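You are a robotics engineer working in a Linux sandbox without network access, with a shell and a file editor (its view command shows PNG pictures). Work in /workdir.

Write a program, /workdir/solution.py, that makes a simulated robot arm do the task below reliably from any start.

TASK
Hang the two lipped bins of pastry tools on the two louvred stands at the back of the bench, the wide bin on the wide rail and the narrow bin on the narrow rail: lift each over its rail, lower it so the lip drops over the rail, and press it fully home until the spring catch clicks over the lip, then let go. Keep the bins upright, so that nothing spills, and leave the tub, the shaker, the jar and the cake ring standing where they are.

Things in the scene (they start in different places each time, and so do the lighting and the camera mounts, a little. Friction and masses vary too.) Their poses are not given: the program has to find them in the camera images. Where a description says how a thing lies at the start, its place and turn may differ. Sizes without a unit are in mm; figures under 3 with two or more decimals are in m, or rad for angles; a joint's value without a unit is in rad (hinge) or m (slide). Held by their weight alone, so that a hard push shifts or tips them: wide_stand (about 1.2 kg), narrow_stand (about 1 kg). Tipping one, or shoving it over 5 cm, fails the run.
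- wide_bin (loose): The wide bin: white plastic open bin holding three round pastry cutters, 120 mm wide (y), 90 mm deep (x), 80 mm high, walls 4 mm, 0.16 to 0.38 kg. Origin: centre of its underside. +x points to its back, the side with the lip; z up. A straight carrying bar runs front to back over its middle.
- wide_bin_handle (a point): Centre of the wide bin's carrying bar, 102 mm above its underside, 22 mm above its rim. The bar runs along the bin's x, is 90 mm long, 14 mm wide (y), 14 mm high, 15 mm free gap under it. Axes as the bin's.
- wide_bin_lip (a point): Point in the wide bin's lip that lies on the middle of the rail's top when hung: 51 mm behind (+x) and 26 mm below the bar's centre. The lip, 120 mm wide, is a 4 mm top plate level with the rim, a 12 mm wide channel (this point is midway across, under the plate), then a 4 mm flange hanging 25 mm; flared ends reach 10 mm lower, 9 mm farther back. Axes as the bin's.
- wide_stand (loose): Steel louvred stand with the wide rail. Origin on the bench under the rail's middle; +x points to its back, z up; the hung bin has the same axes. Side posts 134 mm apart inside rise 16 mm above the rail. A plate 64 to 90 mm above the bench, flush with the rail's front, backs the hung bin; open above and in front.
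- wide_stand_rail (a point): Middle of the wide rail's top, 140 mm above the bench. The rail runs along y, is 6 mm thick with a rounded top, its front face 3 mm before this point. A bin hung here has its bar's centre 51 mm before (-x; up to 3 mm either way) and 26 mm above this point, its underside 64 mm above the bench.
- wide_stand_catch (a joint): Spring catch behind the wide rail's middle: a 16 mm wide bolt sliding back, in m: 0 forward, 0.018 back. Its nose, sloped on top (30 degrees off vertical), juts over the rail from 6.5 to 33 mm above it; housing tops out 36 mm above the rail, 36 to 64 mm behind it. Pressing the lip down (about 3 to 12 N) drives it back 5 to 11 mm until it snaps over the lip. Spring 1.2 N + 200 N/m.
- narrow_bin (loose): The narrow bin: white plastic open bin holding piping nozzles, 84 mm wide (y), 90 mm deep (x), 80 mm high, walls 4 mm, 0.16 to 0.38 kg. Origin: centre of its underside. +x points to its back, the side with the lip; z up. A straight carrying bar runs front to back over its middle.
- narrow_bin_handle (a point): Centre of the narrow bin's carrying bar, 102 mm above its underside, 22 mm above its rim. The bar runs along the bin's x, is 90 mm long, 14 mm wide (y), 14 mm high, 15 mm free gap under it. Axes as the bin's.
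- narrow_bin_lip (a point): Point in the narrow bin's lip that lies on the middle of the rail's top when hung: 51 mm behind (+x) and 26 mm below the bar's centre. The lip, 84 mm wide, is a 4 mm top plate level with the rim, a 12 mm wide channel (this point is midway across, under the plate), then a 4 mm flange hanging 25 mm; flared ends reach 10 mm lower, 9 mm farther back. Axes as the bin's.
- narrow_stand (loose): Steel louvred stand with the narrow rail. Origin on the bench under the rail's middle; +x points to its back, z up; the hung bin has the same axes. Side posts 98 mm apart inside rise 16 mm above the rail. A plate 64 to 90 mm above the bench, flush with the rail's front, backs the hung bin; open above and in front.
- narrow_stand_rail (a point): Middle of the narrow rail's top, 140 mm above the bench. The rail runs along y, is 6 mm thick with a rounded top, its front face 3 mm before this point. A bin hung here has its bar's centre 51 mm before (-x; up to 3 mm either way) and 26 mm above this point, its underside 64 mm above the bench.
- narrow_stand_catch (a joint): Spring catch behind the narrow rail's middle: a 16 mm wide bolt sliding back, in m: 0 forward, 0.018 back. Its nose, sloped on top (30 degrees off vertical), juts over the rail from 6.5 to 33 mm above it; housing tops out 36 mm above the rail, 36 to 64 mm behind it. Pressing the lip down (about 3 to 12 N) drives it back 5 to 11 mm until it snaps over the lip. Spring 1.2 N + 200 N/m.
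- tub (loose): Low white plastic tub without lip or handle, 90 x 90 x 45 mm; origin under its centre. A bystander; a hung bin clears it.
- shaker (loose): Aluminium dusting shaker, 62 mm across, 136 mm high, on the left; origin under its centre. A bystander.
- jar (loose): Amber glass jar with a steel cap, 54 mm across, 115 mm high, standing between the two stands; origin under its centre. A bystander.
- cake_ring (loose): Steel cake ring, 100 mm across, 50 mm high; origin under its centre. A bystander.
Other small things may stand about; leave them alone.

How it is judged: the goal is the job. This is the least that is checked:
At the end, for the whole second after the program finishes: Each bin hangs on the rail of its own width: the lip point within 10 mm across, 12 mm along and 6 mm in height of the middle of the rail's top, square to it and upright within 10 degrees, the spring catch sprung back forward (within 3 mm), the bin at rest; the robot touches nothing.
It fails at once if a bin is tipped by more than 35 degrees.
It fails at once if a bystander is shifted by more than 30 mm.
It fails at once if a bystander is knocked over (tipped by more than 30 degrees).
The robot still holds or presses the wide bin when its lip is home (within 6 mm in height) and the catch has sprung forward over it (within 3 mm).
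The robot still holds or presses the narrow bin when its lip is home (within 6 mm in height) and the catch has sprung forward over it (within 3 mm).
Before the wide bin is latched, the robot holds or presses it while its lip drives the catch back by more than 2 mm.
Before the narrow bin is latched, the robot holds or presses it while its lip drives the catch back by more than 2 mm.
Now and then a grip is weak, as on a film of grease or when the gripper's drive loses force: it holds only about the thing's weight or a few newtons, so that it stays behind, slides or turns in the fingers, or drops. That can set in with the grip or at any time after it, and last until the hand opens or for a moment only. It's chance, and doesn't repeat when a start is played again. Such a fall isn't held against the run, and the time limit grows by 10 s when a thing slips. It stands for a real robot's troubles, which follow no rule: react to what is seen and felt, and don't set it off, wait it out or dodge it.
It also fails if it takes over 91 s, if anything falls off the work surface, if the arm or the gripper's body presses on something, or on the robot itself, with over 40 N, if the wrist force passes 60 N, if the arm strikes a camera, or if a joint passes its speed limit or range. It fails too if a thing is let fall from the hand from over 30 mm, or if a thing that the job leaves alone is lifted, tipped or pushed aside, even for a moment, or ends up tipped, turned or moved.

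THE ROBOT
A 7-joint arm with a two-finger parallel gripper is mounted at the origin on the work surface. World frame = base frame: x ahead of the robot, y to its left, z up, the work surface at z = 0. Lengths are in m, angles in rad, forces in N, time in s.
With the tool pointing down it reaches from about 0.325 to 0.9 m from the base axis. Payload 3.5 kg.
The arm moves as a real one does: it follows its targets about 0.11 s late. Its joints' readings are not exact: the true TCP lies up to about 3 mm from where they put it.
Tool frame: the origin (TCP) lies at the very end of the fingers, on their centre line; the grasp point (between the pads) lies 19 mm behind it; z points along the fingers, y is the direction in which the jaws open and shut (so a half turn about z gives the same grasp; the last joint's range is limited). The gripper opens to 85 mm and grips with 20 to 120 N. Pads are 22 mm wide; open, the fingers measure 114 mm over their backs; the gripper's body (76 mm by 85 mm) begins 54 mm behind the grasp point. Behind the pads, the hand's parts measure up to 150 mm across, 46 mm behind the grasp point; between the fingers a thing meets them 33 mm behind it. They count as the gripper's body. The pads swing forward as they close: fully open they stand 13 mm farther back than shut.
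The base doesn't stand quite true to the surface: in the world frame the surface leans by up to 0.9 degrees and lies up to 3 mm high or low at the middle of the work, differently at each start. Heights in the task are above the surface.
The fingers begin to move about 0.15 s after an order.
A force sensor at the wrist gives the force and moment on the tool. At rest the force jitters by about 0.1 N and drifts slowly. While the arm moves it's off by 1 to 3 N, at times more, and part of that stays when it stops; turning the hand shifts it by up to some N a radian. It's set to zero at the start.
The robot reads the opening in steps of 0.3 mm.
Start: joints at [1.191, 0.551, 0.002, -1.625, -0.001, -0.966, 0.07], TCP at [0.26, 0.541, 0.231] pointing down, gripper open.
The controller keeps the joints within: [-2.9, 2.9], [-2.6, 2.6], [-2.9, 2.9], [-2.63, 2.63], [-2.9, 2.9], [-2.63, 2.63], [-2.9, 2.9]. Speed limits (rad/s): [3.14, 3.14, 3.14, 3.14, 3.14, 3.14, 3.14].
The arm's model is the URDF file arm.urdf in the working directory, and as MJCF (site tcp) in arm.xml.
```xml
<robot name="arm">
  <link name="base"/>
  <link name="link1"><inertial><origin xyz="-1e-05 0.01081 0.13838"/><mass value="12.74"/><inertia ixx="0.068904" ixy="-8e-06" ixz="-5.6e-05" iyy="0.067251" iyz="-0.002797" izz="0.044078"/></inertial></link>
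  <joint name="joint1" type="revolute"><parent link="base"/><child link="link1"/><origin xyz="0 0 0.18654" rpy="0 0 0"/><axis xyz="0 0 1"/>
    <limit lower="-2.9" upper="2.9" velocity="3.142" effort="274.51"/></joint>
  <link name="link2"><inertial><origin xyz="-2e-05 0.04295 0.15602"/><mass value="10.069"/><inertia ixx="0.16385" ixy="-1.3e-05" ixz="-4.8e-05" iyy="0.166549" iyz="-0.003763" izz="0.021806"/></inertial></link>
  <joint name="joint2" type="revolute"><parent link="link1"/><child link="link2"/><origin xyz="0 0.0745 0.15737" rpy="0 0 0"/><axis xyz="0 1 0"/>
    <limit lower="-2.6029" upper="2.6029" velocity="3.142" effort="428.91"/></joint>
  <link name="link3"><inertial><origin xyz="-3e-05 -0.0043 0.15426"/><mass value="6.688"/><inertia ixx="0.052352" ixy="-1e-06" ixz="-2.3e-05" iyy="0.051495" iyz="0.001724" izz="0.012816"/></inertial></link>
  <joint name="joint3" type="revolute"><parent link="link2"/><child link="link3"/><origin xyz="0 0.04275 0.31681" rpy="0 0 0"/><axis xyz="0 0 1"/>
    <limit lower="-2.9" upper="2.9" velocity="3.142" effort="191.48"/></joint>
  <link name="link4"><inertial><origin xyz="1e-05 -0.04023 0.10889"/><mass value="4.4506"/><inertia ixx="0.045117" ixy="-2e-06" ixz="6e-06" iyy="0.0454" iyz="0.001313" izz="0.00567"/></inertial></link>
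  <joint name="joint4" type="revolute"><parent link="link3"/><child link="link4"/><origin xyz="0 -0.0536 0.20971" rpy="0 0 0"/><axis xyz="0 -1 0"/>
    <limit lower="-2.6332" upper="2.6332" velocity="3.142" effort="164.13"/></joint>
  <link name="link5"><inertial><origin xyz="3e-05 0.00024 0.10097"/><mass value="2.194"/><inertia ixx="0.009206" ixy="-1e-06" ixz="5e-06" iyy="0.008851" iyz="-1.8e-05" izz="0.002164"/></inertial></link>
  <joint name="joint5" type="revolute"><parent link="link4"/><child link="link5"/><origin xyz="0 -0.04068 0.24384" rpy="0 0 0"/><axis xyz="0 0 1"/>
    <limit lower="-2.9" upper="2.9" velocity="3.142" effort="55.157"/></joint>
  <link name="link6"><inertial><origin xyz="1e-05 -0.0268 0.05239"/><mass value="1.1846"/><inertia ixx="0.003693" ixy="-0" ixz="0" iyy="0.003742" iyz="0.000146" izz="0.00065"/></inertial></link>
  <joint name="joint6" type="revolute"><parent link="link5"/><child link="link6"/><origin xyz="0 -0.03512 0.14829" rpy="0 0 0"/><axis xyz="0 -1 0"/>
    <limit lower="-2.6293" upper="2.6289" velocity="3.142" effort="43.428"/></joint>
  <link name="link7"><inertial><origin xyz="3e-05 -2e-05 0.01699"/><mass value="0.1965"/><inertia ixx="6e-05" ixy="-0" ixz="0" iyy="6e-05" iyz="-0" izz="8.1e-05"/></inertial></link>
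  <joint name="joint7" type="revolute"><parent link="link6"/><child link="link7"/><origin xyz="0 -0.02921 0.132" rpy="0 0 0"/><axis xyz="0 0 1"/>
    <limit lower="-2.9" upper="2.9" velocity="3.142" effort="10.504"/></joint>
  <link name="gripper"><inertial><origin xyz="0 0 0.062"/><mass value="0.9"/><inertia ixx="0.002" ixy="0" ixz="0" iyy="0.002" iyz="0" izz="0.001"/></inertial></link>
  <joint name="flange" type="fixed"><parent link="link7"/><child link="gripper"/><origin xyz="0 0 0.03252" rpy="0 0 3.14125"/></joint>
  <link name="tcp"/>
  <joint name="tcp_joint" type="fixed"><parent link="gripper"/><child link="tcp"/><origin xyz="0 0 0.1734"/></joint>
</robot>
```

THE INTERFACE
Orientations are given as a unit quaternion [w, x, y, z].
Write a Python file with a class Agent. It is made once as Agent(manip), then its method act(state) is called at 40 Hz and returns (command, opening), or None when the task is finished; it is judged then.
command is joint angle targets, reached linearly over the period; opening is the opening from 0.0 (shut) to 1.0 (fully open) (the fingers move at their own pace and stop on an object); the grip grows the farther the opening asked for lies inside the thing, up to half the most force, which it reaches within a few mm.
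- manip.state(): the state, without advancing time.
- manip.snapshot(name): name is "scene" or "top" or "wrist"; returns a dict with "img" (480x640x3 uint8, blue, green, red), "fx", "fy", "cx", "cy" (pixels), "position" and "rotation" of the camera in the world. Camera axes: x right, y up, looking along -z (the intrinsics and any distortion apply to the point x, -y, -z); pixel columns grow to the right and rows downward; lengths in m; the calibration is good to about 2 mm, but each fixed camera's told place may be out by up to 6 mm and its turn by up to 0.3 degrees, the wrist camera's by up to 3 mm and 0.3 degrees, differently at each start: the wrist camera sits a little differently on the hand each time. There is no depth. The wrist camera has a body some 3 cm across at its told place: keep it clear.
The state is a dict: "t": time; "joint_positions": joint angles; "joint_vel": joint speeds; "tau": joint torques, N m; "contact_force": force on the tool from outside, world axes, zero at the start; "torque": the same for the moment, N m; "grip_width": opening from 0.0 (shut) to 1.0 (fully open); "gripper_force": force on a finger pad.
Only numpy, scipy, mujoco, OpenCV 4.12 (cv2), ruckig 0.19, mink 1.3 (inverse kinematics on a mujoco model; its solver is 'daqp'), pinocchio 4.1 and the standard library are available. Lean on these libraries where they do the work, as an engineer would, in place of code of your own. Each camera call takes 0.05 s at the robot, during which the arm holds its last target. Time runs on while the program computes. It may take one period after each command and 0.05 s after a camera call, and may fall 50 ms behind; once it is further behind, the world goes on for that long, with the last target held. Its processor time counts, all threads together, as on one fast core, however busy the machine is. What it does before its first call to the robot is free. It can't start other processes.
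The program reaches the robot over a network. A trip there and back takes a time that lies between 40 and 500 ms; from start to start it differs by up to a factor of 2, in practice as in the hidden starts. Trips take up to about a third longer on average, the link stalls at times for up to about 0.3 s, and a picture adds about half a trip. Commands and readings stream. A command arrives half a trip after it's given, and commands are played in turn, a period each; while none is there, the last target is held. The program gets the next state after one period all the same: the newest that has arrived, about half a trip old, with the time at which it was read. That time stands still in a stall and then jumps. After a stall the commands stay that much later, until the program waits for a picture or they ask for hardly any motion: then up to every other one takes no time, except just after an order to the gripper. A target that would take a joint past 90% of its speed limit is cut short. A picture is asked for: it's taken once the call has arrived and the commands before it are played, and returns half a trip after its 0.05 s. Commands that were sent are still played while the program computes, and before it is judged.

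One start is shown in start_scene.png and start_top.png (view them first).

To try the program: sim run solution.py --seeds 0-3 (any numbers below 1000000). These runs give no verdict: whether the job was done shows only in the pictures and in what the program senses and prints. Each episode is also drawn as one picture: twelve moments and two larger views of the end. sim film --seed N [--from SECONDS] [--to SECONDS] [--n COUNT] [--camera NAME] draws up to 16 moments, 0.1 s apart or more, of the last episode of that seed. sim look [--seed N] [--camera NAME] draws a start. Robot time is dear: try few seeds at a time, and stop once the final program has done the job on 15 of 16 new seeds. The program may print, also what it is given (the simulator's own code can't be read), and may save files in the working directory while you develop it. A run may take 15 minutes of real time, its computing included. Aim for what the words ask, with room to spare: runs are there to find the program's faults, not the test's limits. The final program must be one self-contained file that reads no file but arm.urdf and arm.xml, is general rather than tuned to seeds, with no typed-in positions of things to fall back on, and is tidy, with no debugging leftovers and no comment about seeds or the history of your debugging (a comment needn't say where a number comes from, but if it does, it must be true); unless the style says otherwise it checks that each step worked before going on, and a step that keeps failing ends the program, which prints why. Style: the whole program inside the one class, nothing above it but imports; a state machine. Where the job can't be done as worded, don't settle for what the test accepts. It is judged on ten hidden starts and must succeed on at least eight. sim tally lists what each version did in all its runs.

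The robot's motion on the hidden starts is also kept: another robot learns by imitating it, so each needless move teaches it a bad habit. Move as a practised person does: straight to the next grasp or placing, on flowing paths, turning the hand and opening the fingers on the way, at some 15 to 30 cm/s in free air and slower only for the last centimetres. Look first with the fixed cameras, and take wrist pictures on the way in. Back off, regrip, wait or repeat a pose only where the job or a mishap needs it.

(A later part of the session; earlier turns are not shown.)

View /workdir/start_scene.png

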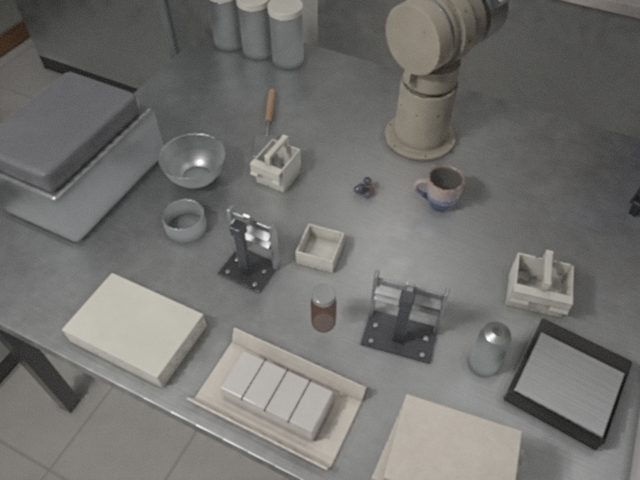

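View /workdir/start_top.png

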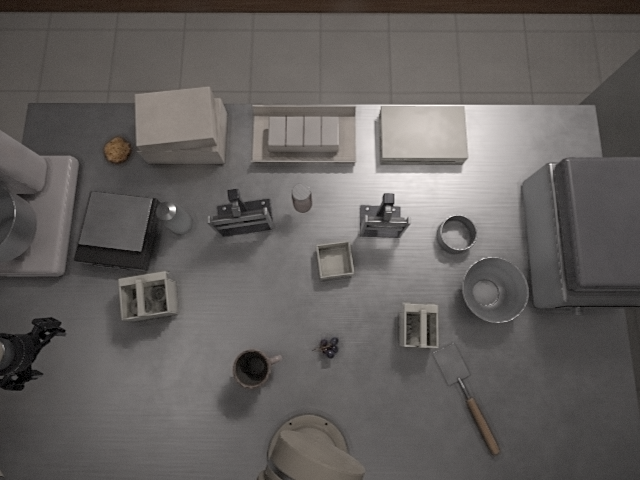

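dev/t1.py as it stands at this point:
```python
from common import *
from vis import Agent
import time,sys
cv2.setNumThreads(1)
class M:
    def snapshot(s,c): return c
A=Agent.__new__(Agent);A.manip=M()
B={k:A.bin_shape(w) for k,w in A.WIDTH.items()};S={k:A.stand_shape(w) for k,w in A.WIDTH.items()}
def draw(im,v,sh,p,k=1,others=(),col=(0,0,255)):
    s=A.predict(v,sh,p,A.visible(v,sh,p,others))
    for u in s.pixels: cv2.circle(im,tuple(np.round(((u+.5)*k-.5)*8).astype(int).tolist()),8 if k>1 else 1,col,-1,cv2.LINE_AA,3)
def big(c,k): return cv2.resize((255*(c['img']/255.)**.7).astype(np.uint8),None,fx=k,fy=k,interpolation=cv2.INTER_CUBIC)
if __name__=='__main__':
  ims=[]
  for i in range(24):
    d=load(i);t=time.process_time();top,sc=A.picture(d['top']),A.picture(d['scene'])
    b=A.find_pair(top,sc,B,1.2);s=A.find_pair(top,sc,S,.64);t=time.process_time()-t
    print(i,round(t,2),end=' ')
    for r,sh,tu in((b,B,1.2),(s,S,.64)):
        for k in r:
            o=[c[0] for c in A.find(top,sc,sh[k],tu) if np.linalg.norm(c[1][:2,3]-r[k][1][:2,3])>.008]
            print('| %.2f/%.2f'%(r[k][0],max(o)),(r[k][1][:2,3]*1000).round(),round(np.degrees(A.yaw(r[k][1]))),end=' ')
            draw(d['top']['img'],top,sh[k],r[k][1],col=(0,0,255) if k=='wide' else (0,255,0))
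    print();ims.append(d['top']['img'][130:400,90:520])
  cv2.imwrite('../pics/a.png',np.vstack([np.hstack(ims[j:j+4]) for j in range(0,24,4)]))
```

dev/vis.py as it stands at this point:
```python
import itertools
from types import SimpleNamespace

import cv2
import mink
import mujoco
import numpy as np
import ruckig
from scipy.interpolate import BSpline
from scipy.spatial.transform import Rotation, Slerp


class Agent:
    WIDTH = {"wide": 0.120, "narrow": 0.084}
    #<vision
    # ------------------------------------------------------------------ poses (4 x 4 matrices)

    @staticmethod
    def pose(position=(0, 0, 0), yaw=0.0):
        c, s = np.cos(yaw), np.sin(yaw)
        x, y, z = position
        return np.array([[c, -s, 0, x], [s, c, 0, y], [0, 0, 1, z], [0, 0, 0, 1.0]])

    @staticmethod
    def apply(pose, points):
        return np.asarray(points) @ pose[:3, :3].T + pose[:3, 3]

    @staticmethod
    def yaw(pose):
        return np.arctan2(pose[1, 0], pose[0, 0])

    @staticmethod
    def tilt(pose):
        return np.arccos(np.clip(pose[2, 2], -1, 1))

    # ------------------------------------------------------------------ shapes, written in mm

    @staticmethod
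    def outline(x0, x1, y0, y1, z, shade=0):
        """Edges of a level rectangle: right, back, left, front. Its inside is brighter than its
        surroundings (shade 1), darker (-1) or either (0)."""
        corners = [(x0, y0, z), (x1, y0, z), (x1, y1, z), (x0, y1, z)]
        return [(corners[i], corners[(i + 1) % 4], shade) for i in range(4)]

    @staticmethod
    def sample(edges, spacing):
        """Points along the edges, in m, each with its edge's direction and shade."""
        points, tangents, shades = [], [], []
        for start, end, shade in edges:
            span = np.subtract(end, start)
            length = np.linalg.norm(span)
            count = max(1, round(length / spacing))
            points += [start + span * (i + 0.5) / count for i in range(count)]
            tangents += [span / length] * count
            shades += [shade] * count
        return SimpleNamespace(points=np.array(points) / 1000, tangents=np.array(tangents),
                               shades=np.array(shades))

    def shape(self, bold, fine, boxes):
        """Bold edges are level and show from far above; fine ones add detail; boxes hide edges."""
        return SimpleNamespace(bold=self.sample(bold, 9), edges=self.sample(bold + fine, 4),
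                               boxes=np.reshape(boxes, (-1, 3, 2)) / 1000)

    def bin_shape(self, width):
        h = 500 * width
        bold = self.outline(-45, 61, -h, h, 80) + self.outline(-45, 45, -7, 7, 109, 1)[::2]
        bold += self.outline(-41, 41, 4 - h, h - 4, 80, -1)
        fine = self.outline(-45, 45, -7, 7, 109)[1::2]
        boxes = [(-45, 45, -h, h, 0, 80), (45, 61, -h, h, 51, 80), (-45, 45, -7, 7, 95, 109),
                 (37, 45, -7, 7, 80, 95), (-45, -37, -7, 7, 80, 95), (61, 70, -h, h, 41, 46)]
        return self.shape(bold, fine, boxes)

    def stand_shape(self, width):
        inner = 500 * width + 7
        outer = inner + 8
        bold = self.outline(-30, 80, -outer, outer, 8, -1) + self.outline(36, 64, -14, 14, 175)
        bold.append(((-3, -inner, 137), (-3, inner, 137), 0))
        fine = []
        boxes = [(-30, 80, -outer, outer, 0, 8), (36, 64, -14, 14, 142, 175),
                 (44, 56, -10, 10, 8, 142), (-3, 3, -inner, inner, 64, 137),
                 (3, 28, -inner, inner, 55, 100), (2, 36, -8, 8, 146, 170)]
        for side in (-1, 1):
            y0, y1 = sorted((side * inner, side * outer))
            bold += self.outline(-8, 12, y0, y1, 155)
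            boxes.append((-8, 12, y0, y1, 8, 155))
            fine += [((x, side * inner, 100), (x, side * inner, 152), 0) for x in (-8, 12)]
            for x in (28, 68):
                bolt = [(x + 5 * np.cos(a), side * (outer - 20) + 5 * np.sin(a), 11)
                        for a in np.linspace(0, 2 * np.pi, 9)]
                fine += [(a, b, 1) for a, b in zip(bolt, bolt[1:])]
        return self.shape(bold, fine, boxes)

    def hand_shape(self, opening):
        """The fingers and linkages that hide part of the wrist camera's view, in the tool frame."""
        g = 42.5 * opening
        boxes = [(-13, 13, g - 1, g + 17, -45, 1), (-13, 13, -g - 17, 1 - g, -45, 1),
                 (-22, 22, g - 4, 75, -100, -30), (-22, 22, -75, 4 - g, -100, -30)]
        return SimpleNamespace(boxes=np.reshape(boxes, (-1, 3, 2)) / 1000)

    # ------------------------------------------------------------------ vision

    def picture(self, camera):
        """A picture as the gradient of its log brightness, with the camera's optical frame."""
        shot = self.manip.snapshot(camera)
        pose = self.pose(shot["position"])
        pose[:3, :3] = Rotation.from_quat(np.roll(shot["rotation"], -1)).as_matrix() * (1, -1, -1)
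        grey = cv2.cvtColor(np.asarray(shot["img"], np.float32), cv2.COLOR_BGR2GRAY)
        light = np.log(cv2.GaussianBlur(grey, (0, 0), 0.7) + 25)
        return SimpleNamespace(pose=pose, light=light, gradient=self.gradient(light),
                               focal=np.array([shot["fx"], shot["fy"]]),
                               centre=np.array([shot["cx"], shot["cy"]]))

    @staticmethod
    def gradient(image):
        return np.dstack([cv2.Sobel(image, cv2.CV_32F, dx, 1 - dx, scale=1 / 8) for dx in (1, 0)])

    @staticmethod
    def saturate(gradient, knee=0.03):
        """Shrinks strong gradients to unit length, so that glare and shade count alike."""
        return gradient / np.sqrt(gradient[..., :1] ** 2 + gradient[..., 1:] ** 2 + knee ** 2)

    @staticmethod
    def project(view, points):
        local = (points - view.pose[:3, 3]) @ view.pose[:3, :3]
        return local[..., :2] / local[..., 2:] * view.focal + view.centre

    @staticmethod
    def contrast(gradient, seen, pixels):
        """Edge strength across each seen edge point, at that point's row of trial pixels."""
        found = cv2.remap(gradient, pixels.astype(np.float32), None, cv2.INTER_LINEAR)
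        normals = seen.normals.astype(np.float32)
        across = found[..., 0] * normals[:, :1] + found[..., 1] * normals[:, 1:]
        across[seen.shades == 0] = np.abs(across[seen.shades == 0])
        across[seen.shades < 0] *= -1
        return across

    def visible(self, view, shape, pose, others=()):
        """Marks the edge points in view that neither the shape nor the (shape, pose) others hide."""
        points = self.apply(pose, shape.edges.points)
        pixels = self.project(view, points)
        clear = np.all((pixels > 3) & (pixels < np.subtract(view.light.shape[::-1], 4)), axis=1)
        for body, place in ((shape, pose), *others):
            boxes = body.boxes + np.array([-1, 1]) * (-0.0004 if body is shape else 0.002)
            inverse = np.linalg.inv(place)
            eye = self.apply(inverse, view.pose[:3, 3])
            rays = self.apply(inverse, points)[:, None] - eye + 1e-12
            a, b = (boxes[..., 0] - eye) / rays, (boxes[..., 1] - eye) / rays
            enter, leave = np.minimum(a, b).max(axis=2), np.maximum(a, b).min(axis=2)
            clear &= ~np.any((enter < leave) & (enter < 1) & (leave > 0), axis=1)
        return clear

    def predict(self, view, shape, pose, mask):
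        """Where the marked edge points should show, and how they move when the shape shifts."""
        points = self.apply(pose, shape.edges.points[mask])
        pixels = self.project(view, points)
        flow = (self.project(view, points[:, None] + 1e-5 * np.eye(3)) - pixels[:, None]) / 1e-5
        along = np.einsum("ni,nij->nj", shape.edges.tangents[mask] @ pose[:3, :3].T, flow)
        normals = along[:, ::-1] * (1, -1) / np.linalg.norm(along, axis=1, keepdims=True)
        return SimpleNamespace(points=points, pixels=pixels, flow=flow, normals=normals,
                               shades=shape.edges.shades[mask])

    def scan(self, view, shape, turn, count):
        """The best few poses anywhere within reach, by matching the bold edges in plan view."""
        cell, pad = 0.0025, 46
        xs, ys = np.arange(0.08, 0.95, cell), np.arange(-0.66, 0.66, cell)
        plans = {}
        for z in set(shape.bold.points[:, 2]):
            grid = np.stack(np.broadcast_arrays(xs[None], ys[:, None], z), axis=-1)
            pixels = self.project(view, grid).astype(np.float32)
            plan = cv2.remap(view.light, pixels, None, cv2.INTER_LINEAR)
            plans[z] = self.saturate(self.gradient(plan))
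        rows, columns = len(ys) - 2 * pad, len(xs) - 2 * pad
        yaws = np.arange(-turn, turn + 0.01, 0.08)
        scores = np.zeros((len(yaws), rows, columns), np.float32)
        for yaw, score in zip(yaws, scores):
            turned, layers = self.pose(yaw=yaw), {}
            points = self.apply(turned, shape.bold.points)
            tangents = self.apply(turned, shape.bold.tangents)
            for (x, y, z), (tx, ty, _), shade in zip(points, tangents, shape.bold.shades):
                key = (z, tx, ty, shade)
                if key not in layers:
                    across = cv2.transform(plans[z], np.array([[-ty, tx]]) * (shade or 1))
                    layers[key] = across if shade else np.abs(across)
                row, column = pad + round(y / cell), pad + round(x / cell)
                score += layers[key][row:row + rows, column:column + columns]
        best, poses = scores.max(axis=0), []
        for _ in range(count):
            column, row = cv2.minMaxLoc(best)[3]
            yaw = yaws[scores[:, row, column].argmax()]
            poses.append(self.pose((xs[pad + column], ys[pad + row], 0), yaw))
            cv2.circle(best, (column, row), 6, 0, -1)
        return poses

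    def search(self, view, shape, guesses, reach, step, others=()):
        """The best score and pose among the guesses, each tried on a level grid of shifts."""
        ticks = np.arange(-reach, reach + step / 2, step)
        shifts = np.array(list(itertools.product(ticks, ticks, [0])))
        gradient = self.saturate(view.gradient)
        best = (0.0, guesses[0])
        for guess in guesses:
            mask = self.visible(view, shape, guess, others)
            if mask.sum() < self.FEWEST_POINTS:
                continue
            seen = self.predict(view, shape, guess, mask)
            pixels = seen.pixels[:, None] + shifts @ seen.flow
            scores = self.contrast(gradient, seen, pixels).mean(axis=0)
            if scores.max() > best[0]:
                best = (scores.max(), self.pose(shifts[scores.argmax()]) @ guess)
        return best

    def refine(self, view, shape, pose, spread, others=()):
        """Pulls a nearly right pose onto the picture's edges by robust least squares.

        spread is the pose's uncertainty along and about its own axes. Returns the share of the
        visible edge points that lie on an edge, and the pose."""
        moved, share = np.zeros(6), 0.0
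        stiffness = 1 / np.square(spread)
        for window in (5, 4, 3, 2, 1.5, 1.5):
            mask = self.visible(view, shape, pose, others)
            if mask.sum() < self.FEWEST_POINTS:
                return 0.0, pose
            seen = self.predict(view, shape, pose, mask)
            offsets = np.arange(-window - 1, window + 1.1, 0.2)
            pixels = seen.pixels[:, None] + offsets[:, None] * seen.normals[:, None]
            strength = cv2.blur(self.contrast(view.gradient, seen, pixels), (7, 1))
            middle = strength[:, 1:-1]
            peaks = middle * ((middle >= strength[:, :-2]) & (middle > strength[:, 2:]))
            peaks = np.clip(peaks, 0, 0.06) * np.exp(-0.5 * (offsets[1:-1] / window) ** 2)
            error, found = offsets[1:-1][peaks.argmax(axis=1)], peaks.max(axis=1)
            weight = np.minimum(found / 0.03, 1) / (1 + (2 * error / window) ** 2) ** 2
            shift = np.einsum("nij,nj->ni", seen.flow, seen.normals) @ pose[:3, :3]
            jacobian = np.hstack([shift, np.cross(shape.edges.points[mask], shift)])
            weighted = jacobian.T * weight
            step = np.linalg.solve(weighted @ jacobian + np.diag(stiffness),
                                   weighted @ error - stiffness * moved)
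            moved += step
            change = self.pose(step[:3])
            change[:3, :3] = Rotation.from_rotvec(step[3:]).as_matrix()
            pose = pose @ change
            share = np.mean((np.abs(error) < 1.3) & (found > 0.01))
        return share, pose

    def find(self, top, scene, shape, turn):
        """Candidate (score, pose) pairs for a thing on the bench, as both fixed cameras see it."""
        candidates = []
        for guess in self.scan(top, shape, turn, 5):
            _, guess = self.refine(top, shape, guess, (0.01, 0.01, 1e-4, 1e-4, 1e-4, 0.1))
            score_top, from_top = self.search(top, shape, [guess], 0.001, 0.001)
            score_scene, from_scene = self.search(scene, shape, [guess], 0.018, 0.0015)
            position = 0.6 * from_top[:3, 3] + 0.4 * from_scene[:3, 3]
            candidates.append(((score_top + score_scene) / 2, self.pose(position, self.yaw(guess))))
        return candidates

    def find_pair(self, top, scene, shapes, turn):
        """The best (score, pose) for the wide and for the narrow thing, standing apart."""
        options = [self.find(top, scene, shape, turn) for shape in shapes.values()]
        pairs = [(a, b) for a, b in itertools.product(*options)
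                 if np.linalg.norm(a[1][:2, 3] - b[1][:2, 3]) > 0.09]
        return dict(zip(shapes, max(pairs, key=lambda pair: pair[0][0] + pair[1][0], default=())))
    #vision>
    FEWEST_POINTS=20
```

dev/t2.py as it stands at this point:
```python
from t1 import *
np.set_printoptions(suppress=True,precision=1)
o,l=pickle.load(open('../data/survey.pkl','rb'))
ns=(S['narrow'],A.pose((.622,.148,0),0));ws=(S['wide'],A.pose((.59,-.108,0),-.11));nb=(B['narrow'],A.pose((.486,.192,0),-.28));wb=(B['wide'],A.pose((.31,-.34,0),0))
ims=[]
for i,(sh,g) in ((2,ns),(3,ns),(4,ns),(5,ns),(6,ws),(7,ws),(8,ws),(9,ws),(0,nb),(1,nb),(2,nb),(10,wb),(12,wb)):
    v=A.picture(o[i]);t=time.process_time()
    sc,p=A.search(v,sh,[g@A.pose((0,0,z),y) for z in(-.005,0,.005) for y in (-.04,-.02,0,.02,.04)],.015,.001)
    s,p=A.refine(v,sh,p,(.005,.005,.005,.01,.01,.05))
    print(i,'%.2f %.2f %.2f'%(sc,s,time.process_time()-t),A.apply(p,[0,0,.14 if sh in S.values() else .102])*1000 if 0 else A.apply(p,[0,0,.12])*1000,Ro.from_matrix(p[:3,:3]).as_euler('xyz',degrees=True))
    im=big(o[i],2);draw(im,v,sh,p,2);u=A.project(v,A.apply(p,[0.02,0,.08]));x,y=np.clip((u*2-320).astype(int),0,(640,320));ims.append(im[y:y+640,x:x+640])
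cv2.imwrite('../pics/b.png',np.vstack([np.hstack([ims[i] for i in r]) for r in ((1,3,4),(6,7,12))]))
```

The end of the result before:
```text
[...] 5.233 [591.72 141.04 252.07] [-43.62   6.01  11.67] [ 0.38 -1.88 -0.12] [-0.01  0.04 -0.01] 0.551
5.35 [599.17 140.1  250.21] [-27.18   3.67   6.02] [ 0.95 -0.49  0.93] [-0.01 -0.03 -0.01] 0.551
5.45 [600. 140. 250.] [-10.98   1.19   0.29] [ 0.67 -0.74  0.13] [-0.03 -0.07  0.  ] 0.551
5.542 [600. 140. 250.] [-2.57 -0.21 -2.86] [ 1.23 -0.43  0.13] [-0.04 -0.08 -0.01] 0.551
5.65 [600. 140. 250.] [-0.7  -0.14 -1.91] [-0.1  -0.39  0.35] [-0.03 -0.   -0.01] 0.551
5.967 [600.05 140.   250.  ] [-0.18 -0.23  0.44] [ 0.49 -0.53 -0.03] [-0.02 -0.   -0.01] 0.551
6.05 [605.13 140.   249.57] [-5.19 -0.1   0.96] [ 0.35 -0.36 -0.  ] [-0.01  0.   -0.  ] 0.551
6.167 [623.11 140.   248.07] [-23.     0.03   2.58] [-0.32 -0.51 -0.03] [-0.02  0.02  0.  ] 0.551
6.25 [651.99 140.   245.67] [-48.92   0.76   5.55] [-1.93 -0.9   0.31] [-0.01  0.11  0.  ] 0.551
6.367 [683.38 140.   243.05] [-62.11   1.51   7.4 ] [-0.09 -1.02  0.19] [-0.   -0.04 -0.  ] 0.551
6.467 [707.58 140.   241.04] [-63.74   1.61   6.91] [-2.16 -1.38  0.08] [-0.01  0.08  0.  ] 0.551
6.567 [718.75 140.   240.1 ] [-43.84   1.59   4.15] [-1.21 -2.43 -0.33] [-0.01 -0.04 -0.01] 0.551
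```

```bash
cd /workdir/dev; export OMP_NUM_THREADS=1 OPENBLAS_NUM_THREADS=1
python - <<'E'
s=open('vis.py').read()
a=s.index("        bold = self.outline(-30, 80");b=s.index("    def hand_shape")
s=s[:a]+'''        bold = self.outline(-8, 82, -outer, outer, 3, -1)
        bold += self.outline(36.5, 63.5, -13.5, 13.5, 174)
        fine = []
        boxes = [(-8, 82, -outer, outer, 0, 3), (36.5, 63.5, -13.5, 13.5, 142, 174),
                 (44, 56, -10, 10, 3, 142), (-3, 3, -inner, inner, 64, 138),
                 (3, 24, -inner, inner, 55, 100), (2, 36, -8, 8, 146, 170)]
        for side in (-1, 1):
            y0, y1 = sorted((side * inner, side * (outer - 0.5)))
            bold += self.outline(-7.3, 11, y0, y1, 156)
            boxes.append((-7.3, 11, y0, y1, 3, 156))
            fine += [((x, side * inner, 100), (x, side * inner, 152), 0) for x in (-7.3, 11)]
            for x in (30, 70):
                bolt = [(x + 5.5 * np.cos(a), side * (inner - 12) + 5.5 * np.sin(a), 9.5)
                        for a in np.linspace(0, 2 * np.pi, 9)]
                fine += [(a, b, 1) for a, b in zip(bolt, bolt[1:])]
        return self.shape(bold, fine, boxes)

'''+s[b:]
open('vis.py','w').write(s)
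E
python t1.py
cat > t4.py <<'E'
from t1 import *
rows=[]
for i in (1,4,14):
    d=load(i);top,sc=A.picture(d['top']),A.picture(d['scene']);s=A.find_pair(top,sc,S,.64);k=max(s,key=lambda k:s[k][1][1,3]);p=s[k][1];r=[]
    for v,c in((top,d['top']),(sc,d['scene'])):
        im=big(c,4);draw(im,v,S[k],p,4);draw(im,v,B[k],p@A.pose((-.051,0,.064)),4,col=(0,255,0));x,y=(A.project(v,A.apply(p,[-.03,0,.08]))*4-300).astype(int);r.append(im[y:y+600,x:x+600])
    rows.append(np.vstack(r))
cv2.imwrite('../pics/b.png',np.hstack(rows))
E
python t4.py
```

View /workdir/pics/b.png

```text
0 0.88 | 0.80/0.64 [ 311. -343.] -1 | 0.81/0.69 [487. 192.] -16 | 0.85/0.53 [ 589. -106.] -6 | 0.82/0.59 [621. 149.] 1 
1 0.91 | 0.80/0.52 [594. 148.] -3 | 0.86/0.60 [380. 312.] -18 | 0.84/0.55 [ 600. -297.] 10 | 0.82/0.68 [587. 336.] -2 
2 0.84 | 0.73/0.60 [ 312. -368.] -31 | 0.81/0.72 [609.  52.] -28 | 0.78/0.50 [ 656. -146.] 8 | 0.81/0.52 [587. 226.] 4 
3 0.85 | 0.78/0.56 [532.  30.] -1 | 0.71/0.51 [ 309. -377.] -24 | 0.80/0.54 [ 647. -204.] 1 | 0.82/0.57 [610. 229.] -6 
4 0.83 | 0.85/0.56 [483. 258.] -15 | 0.84/0.67 [ 412. -195.] 45 | 0.81/0.65 [627. 293.] -9 | 0.78/0.62 [ 629. -236.] -8 
5 0.84 | 0.79/0.72 [367. 374.] 22 | 0.83/0.75 [503. 142.] -19 | 0.83/0.71 [635. 159.] -3 | 0.83/0.59 [ 581. -122.] 1 
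6 0.85 | 0.83/0.68 [397. 307.] -20 | 0.84/0.70 [541. -65.] -20 | 0.82/0.65 [589. 153.] -2 | 0.80/0.56 [ 670. -176.] -4 
7 0.9 | 0.85/0.69 [459. 300.] -5 | 0.77/0.61 [ 320. -273.] 25 | 0.78/0.41 [ 575. -138.] 10 | 0.84/0.54 [536. 135.] 5 
8 0.91 | 0.84/0.52 [521. -36.] -11 | 0.83/0.66 [ 396. -414.] -32 | 0.74/0.57 [669. 260.] 2 | 0.82/0.57 [ 584. -318.] -10 
9 0.85 | 0.82/0.54 [ 408. -180.] 21 | 0.84/0.74 [465.   3.] 11 | 0.86/0.55 [ 559. -249.] -8 | 0.80/0.61 [584.  92.] -5 
10 0.81 | 0.82/0.51 [ 363. -231.] -20 | 0.84/0.71 [397. 191.] -30 | 0.81/0.51 [ 570. -136.] 0 | 0.80/0.45 [650. 139.] 7 
11 0.83 | 0.86/0.53 [618.   4.] 3 | 0.78/0.59 [469. 292.] 6 | 0.82/0.58 [ 591. -263.] 6 | 0.77/0.65 [647. 249.] -1 
12 0.81 | 0.75/0.50 [413. 288.] -32 | 0.86/0.63 [624.  -3.] 1 | 0.77/0.63 [ 647. -159.] -7 | 0.87/0.64 [566. 329.] -8 
13 0.88 | 0.82/0.72 [491. -89.] 4 | 0.84/0.74 [363. 298.] 28 | 0.85/0.52 [ 619. -179.] -3 | 0.81/0.59 [663. 141.] -8 
14 0.91 | 0.78/0.51 [460. 334.] 27 | 0.85/0.73 [441.  19.] 28 | 0.82/0.44 [644. 240.] -3 | 0.82/0.61 [602. -61.] -2 
15 0.89 | 0.80/0.61 [440. 141.] -4 | 0.82/0.71 [388. 323.] 14 | 0.81/0.56 [ 609. -293.] 4 | 0.81/0.59 [562. 230.] 4 
16 0.86 | 0.83/0.56 [452. 298.] -10 | 0.83/0.59 [509. -73.] 33 | 0.84/0.69 [ 535. -263.] -5 | 0.82/0.61 [581.  66.] -4 
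17 0.89 | 0.81/0.51 [ 445. -167.] -42 | 0.81/0.58 [352. 231.] 0 | 0.81/0.70 [633. 190.] -3 | 0.81/0.57 [ 626. -155.] 3 
18 0.91 | 0.82/0.69 [382. 247.] 27 | 0.85/0.71 [616.  64.] 27 | 0.81/0.50 [ 588. -230.] -10 | 0.76/0.59 [556. 254.] 3 
19 0.9 | 0.80/0.71 [ 433. -365.] -18 | 0.85/0.72 [444. 403.] -3 | 0.86/0.56 [ 648. -114.] -10 | 0.84/0.60 [545. 242.] 2 
20 0.89 | 0.85/0.70 [421. -63.] -23 | 0.87/0.58 [356. 272.] -15 | 0.84/0.52 [652. 163.] -10 | 0.77/0.61 [ 547. -224.] -10 
21 0.9 | 0.77/0.63 [ 298. -352.] 8 | 0.83/0.73 [599.  20.] -4 | 0.80/0.59 [ 534. -146.] 4 | 0.79/0.58 [645. 241.] 10 
22 0.89 | 0.75/0.59 [ 446. -380.] 2 | 0.81/0.69 [476. 197.] -13 | 0.81/0.52 [ 631. -177.] 3 | 0.83/0.55 [600. 205.] 8 
23 0.89 | 0.80/0.70 [ 403. -225.] 33 | 0.81/0.72 [445. -16.] 4 | 0.84/0.50 [645.  49.] 11 | 0.82/0.61 [ 593. -126.] 2
```

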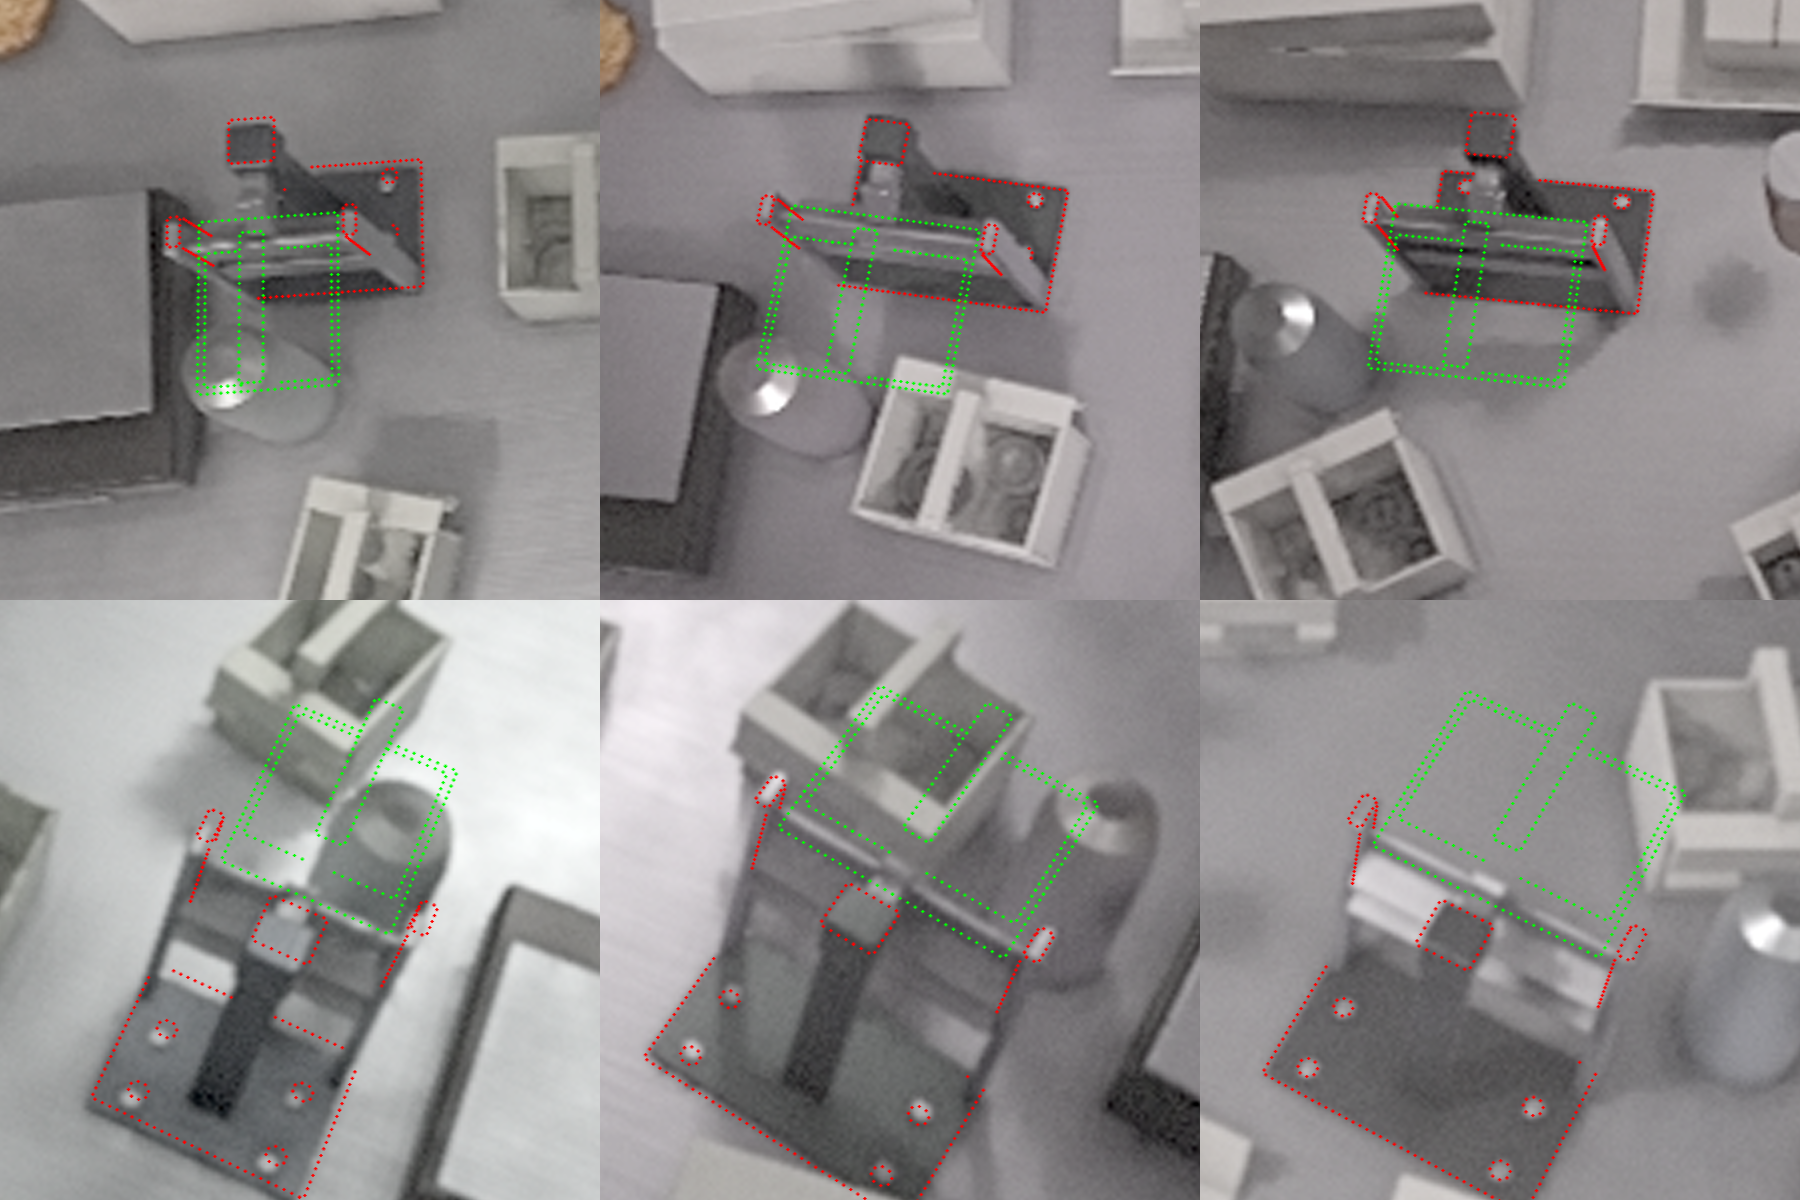

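```bash
cd /workdir/dev; export OMP_NUM_THREADS=1 OPENBLAS_NUM_THREADS=1
python - <<'E'
s=open('vis.py').read()
s=s.replace('''    def shape(self, bold, fine, boxes):
        """Bold edges are level and show from far above; fine ones add detail; boxes hide edges."""
        return SimpleNamespace(bold=self.sample(bold, 9), edges=self.sample(bold + fine, 4),
                               boxes=np.reshape(boxes, (-1, 3, 2)) / 1000)
''','''    def shape(self, bold, fine, boxes, rounded=False):
        """Bold edges are level and show from far above; fine ones add detail; boxes hide edges.
        A rounded shape shows only its silhouette."""
        return SimpleNamespace(bold=self.sample(bold, 9), edges=self.sample(bold + fine, 4),
                               boxes=np.reshape(boxes, (-1, 3, 2)) / 1000, rounded=rounded)
''')
s=s.replace('''    @staticmethod
    def sample(''','''    @staticmethod
    def circle(x, y, z, radius, sides, shade=0):
        corners = [(x + radius * np.cos(a), y + radius * np.sin(a), z)
                   for a in np.linspace(0, 2 * np.pi, sides + 1)]
        return [(a, b, shade) for a, b in zip(corners, corners[1:])]

    @staticmethod
    def sample(''')
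a=s.index("                bolt = [");b=s.index("        return self.shape(bold, fine, boxes)",a)
s=s[:a]+"                fine += self.circle(x, side * (inner - 12), 9.5, 5.5, 8, 1)\n"+s[b:]
s=s.replace('''    def hand_shape''','''    def round_shape(self, profile):
        """A turned thing, from the (radius, height) of its rings."""
        rings = [self.circle(0, 0, z, radius, 24) for radius, z in profile]
        sides = [(a[0], b[0], 0) for low, high in zip(rings, rings[1:]) for a, b in zip(low, high)]
        return self.shape(sum(rings, []), sides, [], rounded=True)

    def hand_shape''')
s=s.replace('''        for body, place in ((shape''','''        if shape.rounded:
            hull = ConvexHull(pixels).equations
            clear &= (pixels @ hull[:, :2].T + hull[:, 2]).max(axis=1) > -0.05
        for body, place in ((shape''')
s=s.replace("from scipy.spatial.t","from scipy.spatial import ConvexHull\nfrom scipy.spatial.t")
s=s.replace("self.scan(top, shape, turn, 5)","self.scan(top, shape, turn, 25 if shape.rounded else 4)")
open('vis.py','w').write(s)
E
cat > t5.py <<'E'
from t1 import *
R=dict(shaker=A.round_shape([(31,0),(31,115),(20,131)]),jar=A.round_shape([(27,0),(27,115)]))
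ims=[]
for i in range(24):
    d=load(i);top,sc=A.picture(d['top']),A.picture(d['scene']);print(i,end=' ')
    for k,sh in R.items():
        t=time.process_time();c=A.find(top,sc,sh,0);t=time.process_time()-t
        j=int(np.argmax([x[0] for x in c]));s,p=c[j];o=max(x[0] for x in c if np.linalg.norm(x[1][:2,3]-p[:2,3])>.02)
        print('|',k,j,'%.2f/%.2f t%.2f'%(s,o,t),(p[:2,3]*1000).round(),end=' ')
        for v,cc in((top,d['top']),(sc,d['scene'])):
            q=A.search(v,sh,[p],.012,.001)[1];im=big(cc,2);draw(im,v,sh,q,2);ims.append(cv2.getRectSubPix(im,(160,160),tuple(A.project(v,A.apply(p,[0,0,.07]))*2)))
    print()
cv2.imwrite('../pics/b.png',np.vstack([np.hstack(ims[j:j+12]) for j in range(0,96,12)]))
E
python t5.py
```

View /workdir/pics/b.png

```text
0 | shaker 2 0.74/0.69 t0.40 [213. 137.] | jar 4 0.83/0.73 t0.30 [694.  29.] 
1 | shaker 7 0.80/0.77 t0.35 [516. 372.] | jar 9 0.77/0.76 t0.28 [711.  -3.] 
2 | shaker 15 0.79/0.67 t0.35 [567. 360.] | jar 5 0.80/0.75 t0.30 [710. 127.] 
3 | shaker 3 0.84/0.73 t0.35 [557. 325.] | jar 5 0.79/0.74 t0.30 [704. -35.] 
4 | shaker 3 0.74/0.72 t0.33 [211. 141.] | jar 10 0.82/0.74 t0.32 [701.  21.] 
5 | shaker 6 0.72/0.68 t0.35 [228. 141.] | jar 10 0.71/0.70 t0.32 [601. -92.] 
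6 | shaker 10 0.72/0.69 t0.35 [222. 142.] | jar 1 0.86/0.70 t0.31 [715.  -9.] 
7 | shaker 7 0.69/0.64 t0.35 [225. 140.] | jar 1 0.83/0.72 t0.30 [708. -28.] 
8 | shaker 6 0.74/0.71 t0.34 [ 607. -296.] | jar 23 0.84/0.78 t0.32 [685.  19.] 
9 | shaker 11 0.78/0.76 t0.37 [568. 362.] | jar 6 0.75/0.74 t0.32 [463.  21.] 
10 | shaker 18 0.85/0.67 t0.34 [532. 374.] | jar 1 0.80/0.73 t0.29 [708.  21.] 
11 | shaker 4 0.75/0.73 t0.33 [632.  45.] | jar 9 0.76/0.72 t0.28 [620.  45.] 
12 | shaker 16 0.67/0.66 t0.29 [566. 307.] | jar 19 0.75/0.74 t0.26 [581. 355.] 
13 | shaker 9 0.81/0.66 t0.28 [597. 348.] | jar 19 0.67/0.67 t0.25 [720. 106.] 
14 | shaker 2 0.68/0.67 t0.28 [227. 142.] | jar 9 0.84/0.73 t0.26 [705.  50.] 
15 | shaker 20 0.73/0.65 t0.29 [575. 386.] | jar 1 0.76/0.68 t0.25 [710.  43.] 
16 | shaker 11 0.75/0.70 t0.28 [600.  93.] | jar 18 0.80/0.71 t0.26 [675. -53.] 
17 | shaker 7 0.69/0.69 t0.28 [ 464. -152.] | jar 8 0.71/0.69 t0.25 [ 642. -130.] 
18 | shaker 20 0.73/0.72 t0.28 [579. 242.] | jar 6 0.76/0.74 t0.25 [621.  65.] 
19 | shaker 8 0.68/0.67 t0.28 [ 456. -343.] | jar 17 0.73/0.68 t0.25 [676.  30.] 
20 | shaker 12 0.71/0.71 t0.29 [228. 138.] | jar 7 0.73/0.71 t0.26 [228. 137.] 
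21 | shaker 14 0.78/0.69 t0.28 [566. 334.] | jar 1 0.81/0.68 t0.26 [722.  11.] 
22 | shaker 3 0.70/0.63 t0.28 [225. 143.] | jar 15 0.76/0.67 t0.24 [678. -21.] 
23 | shaker 13 0.70/0.67 t0.27 [232. 141.] | jar 2 0.73/0.72 t0.24 [583.  29.]
```

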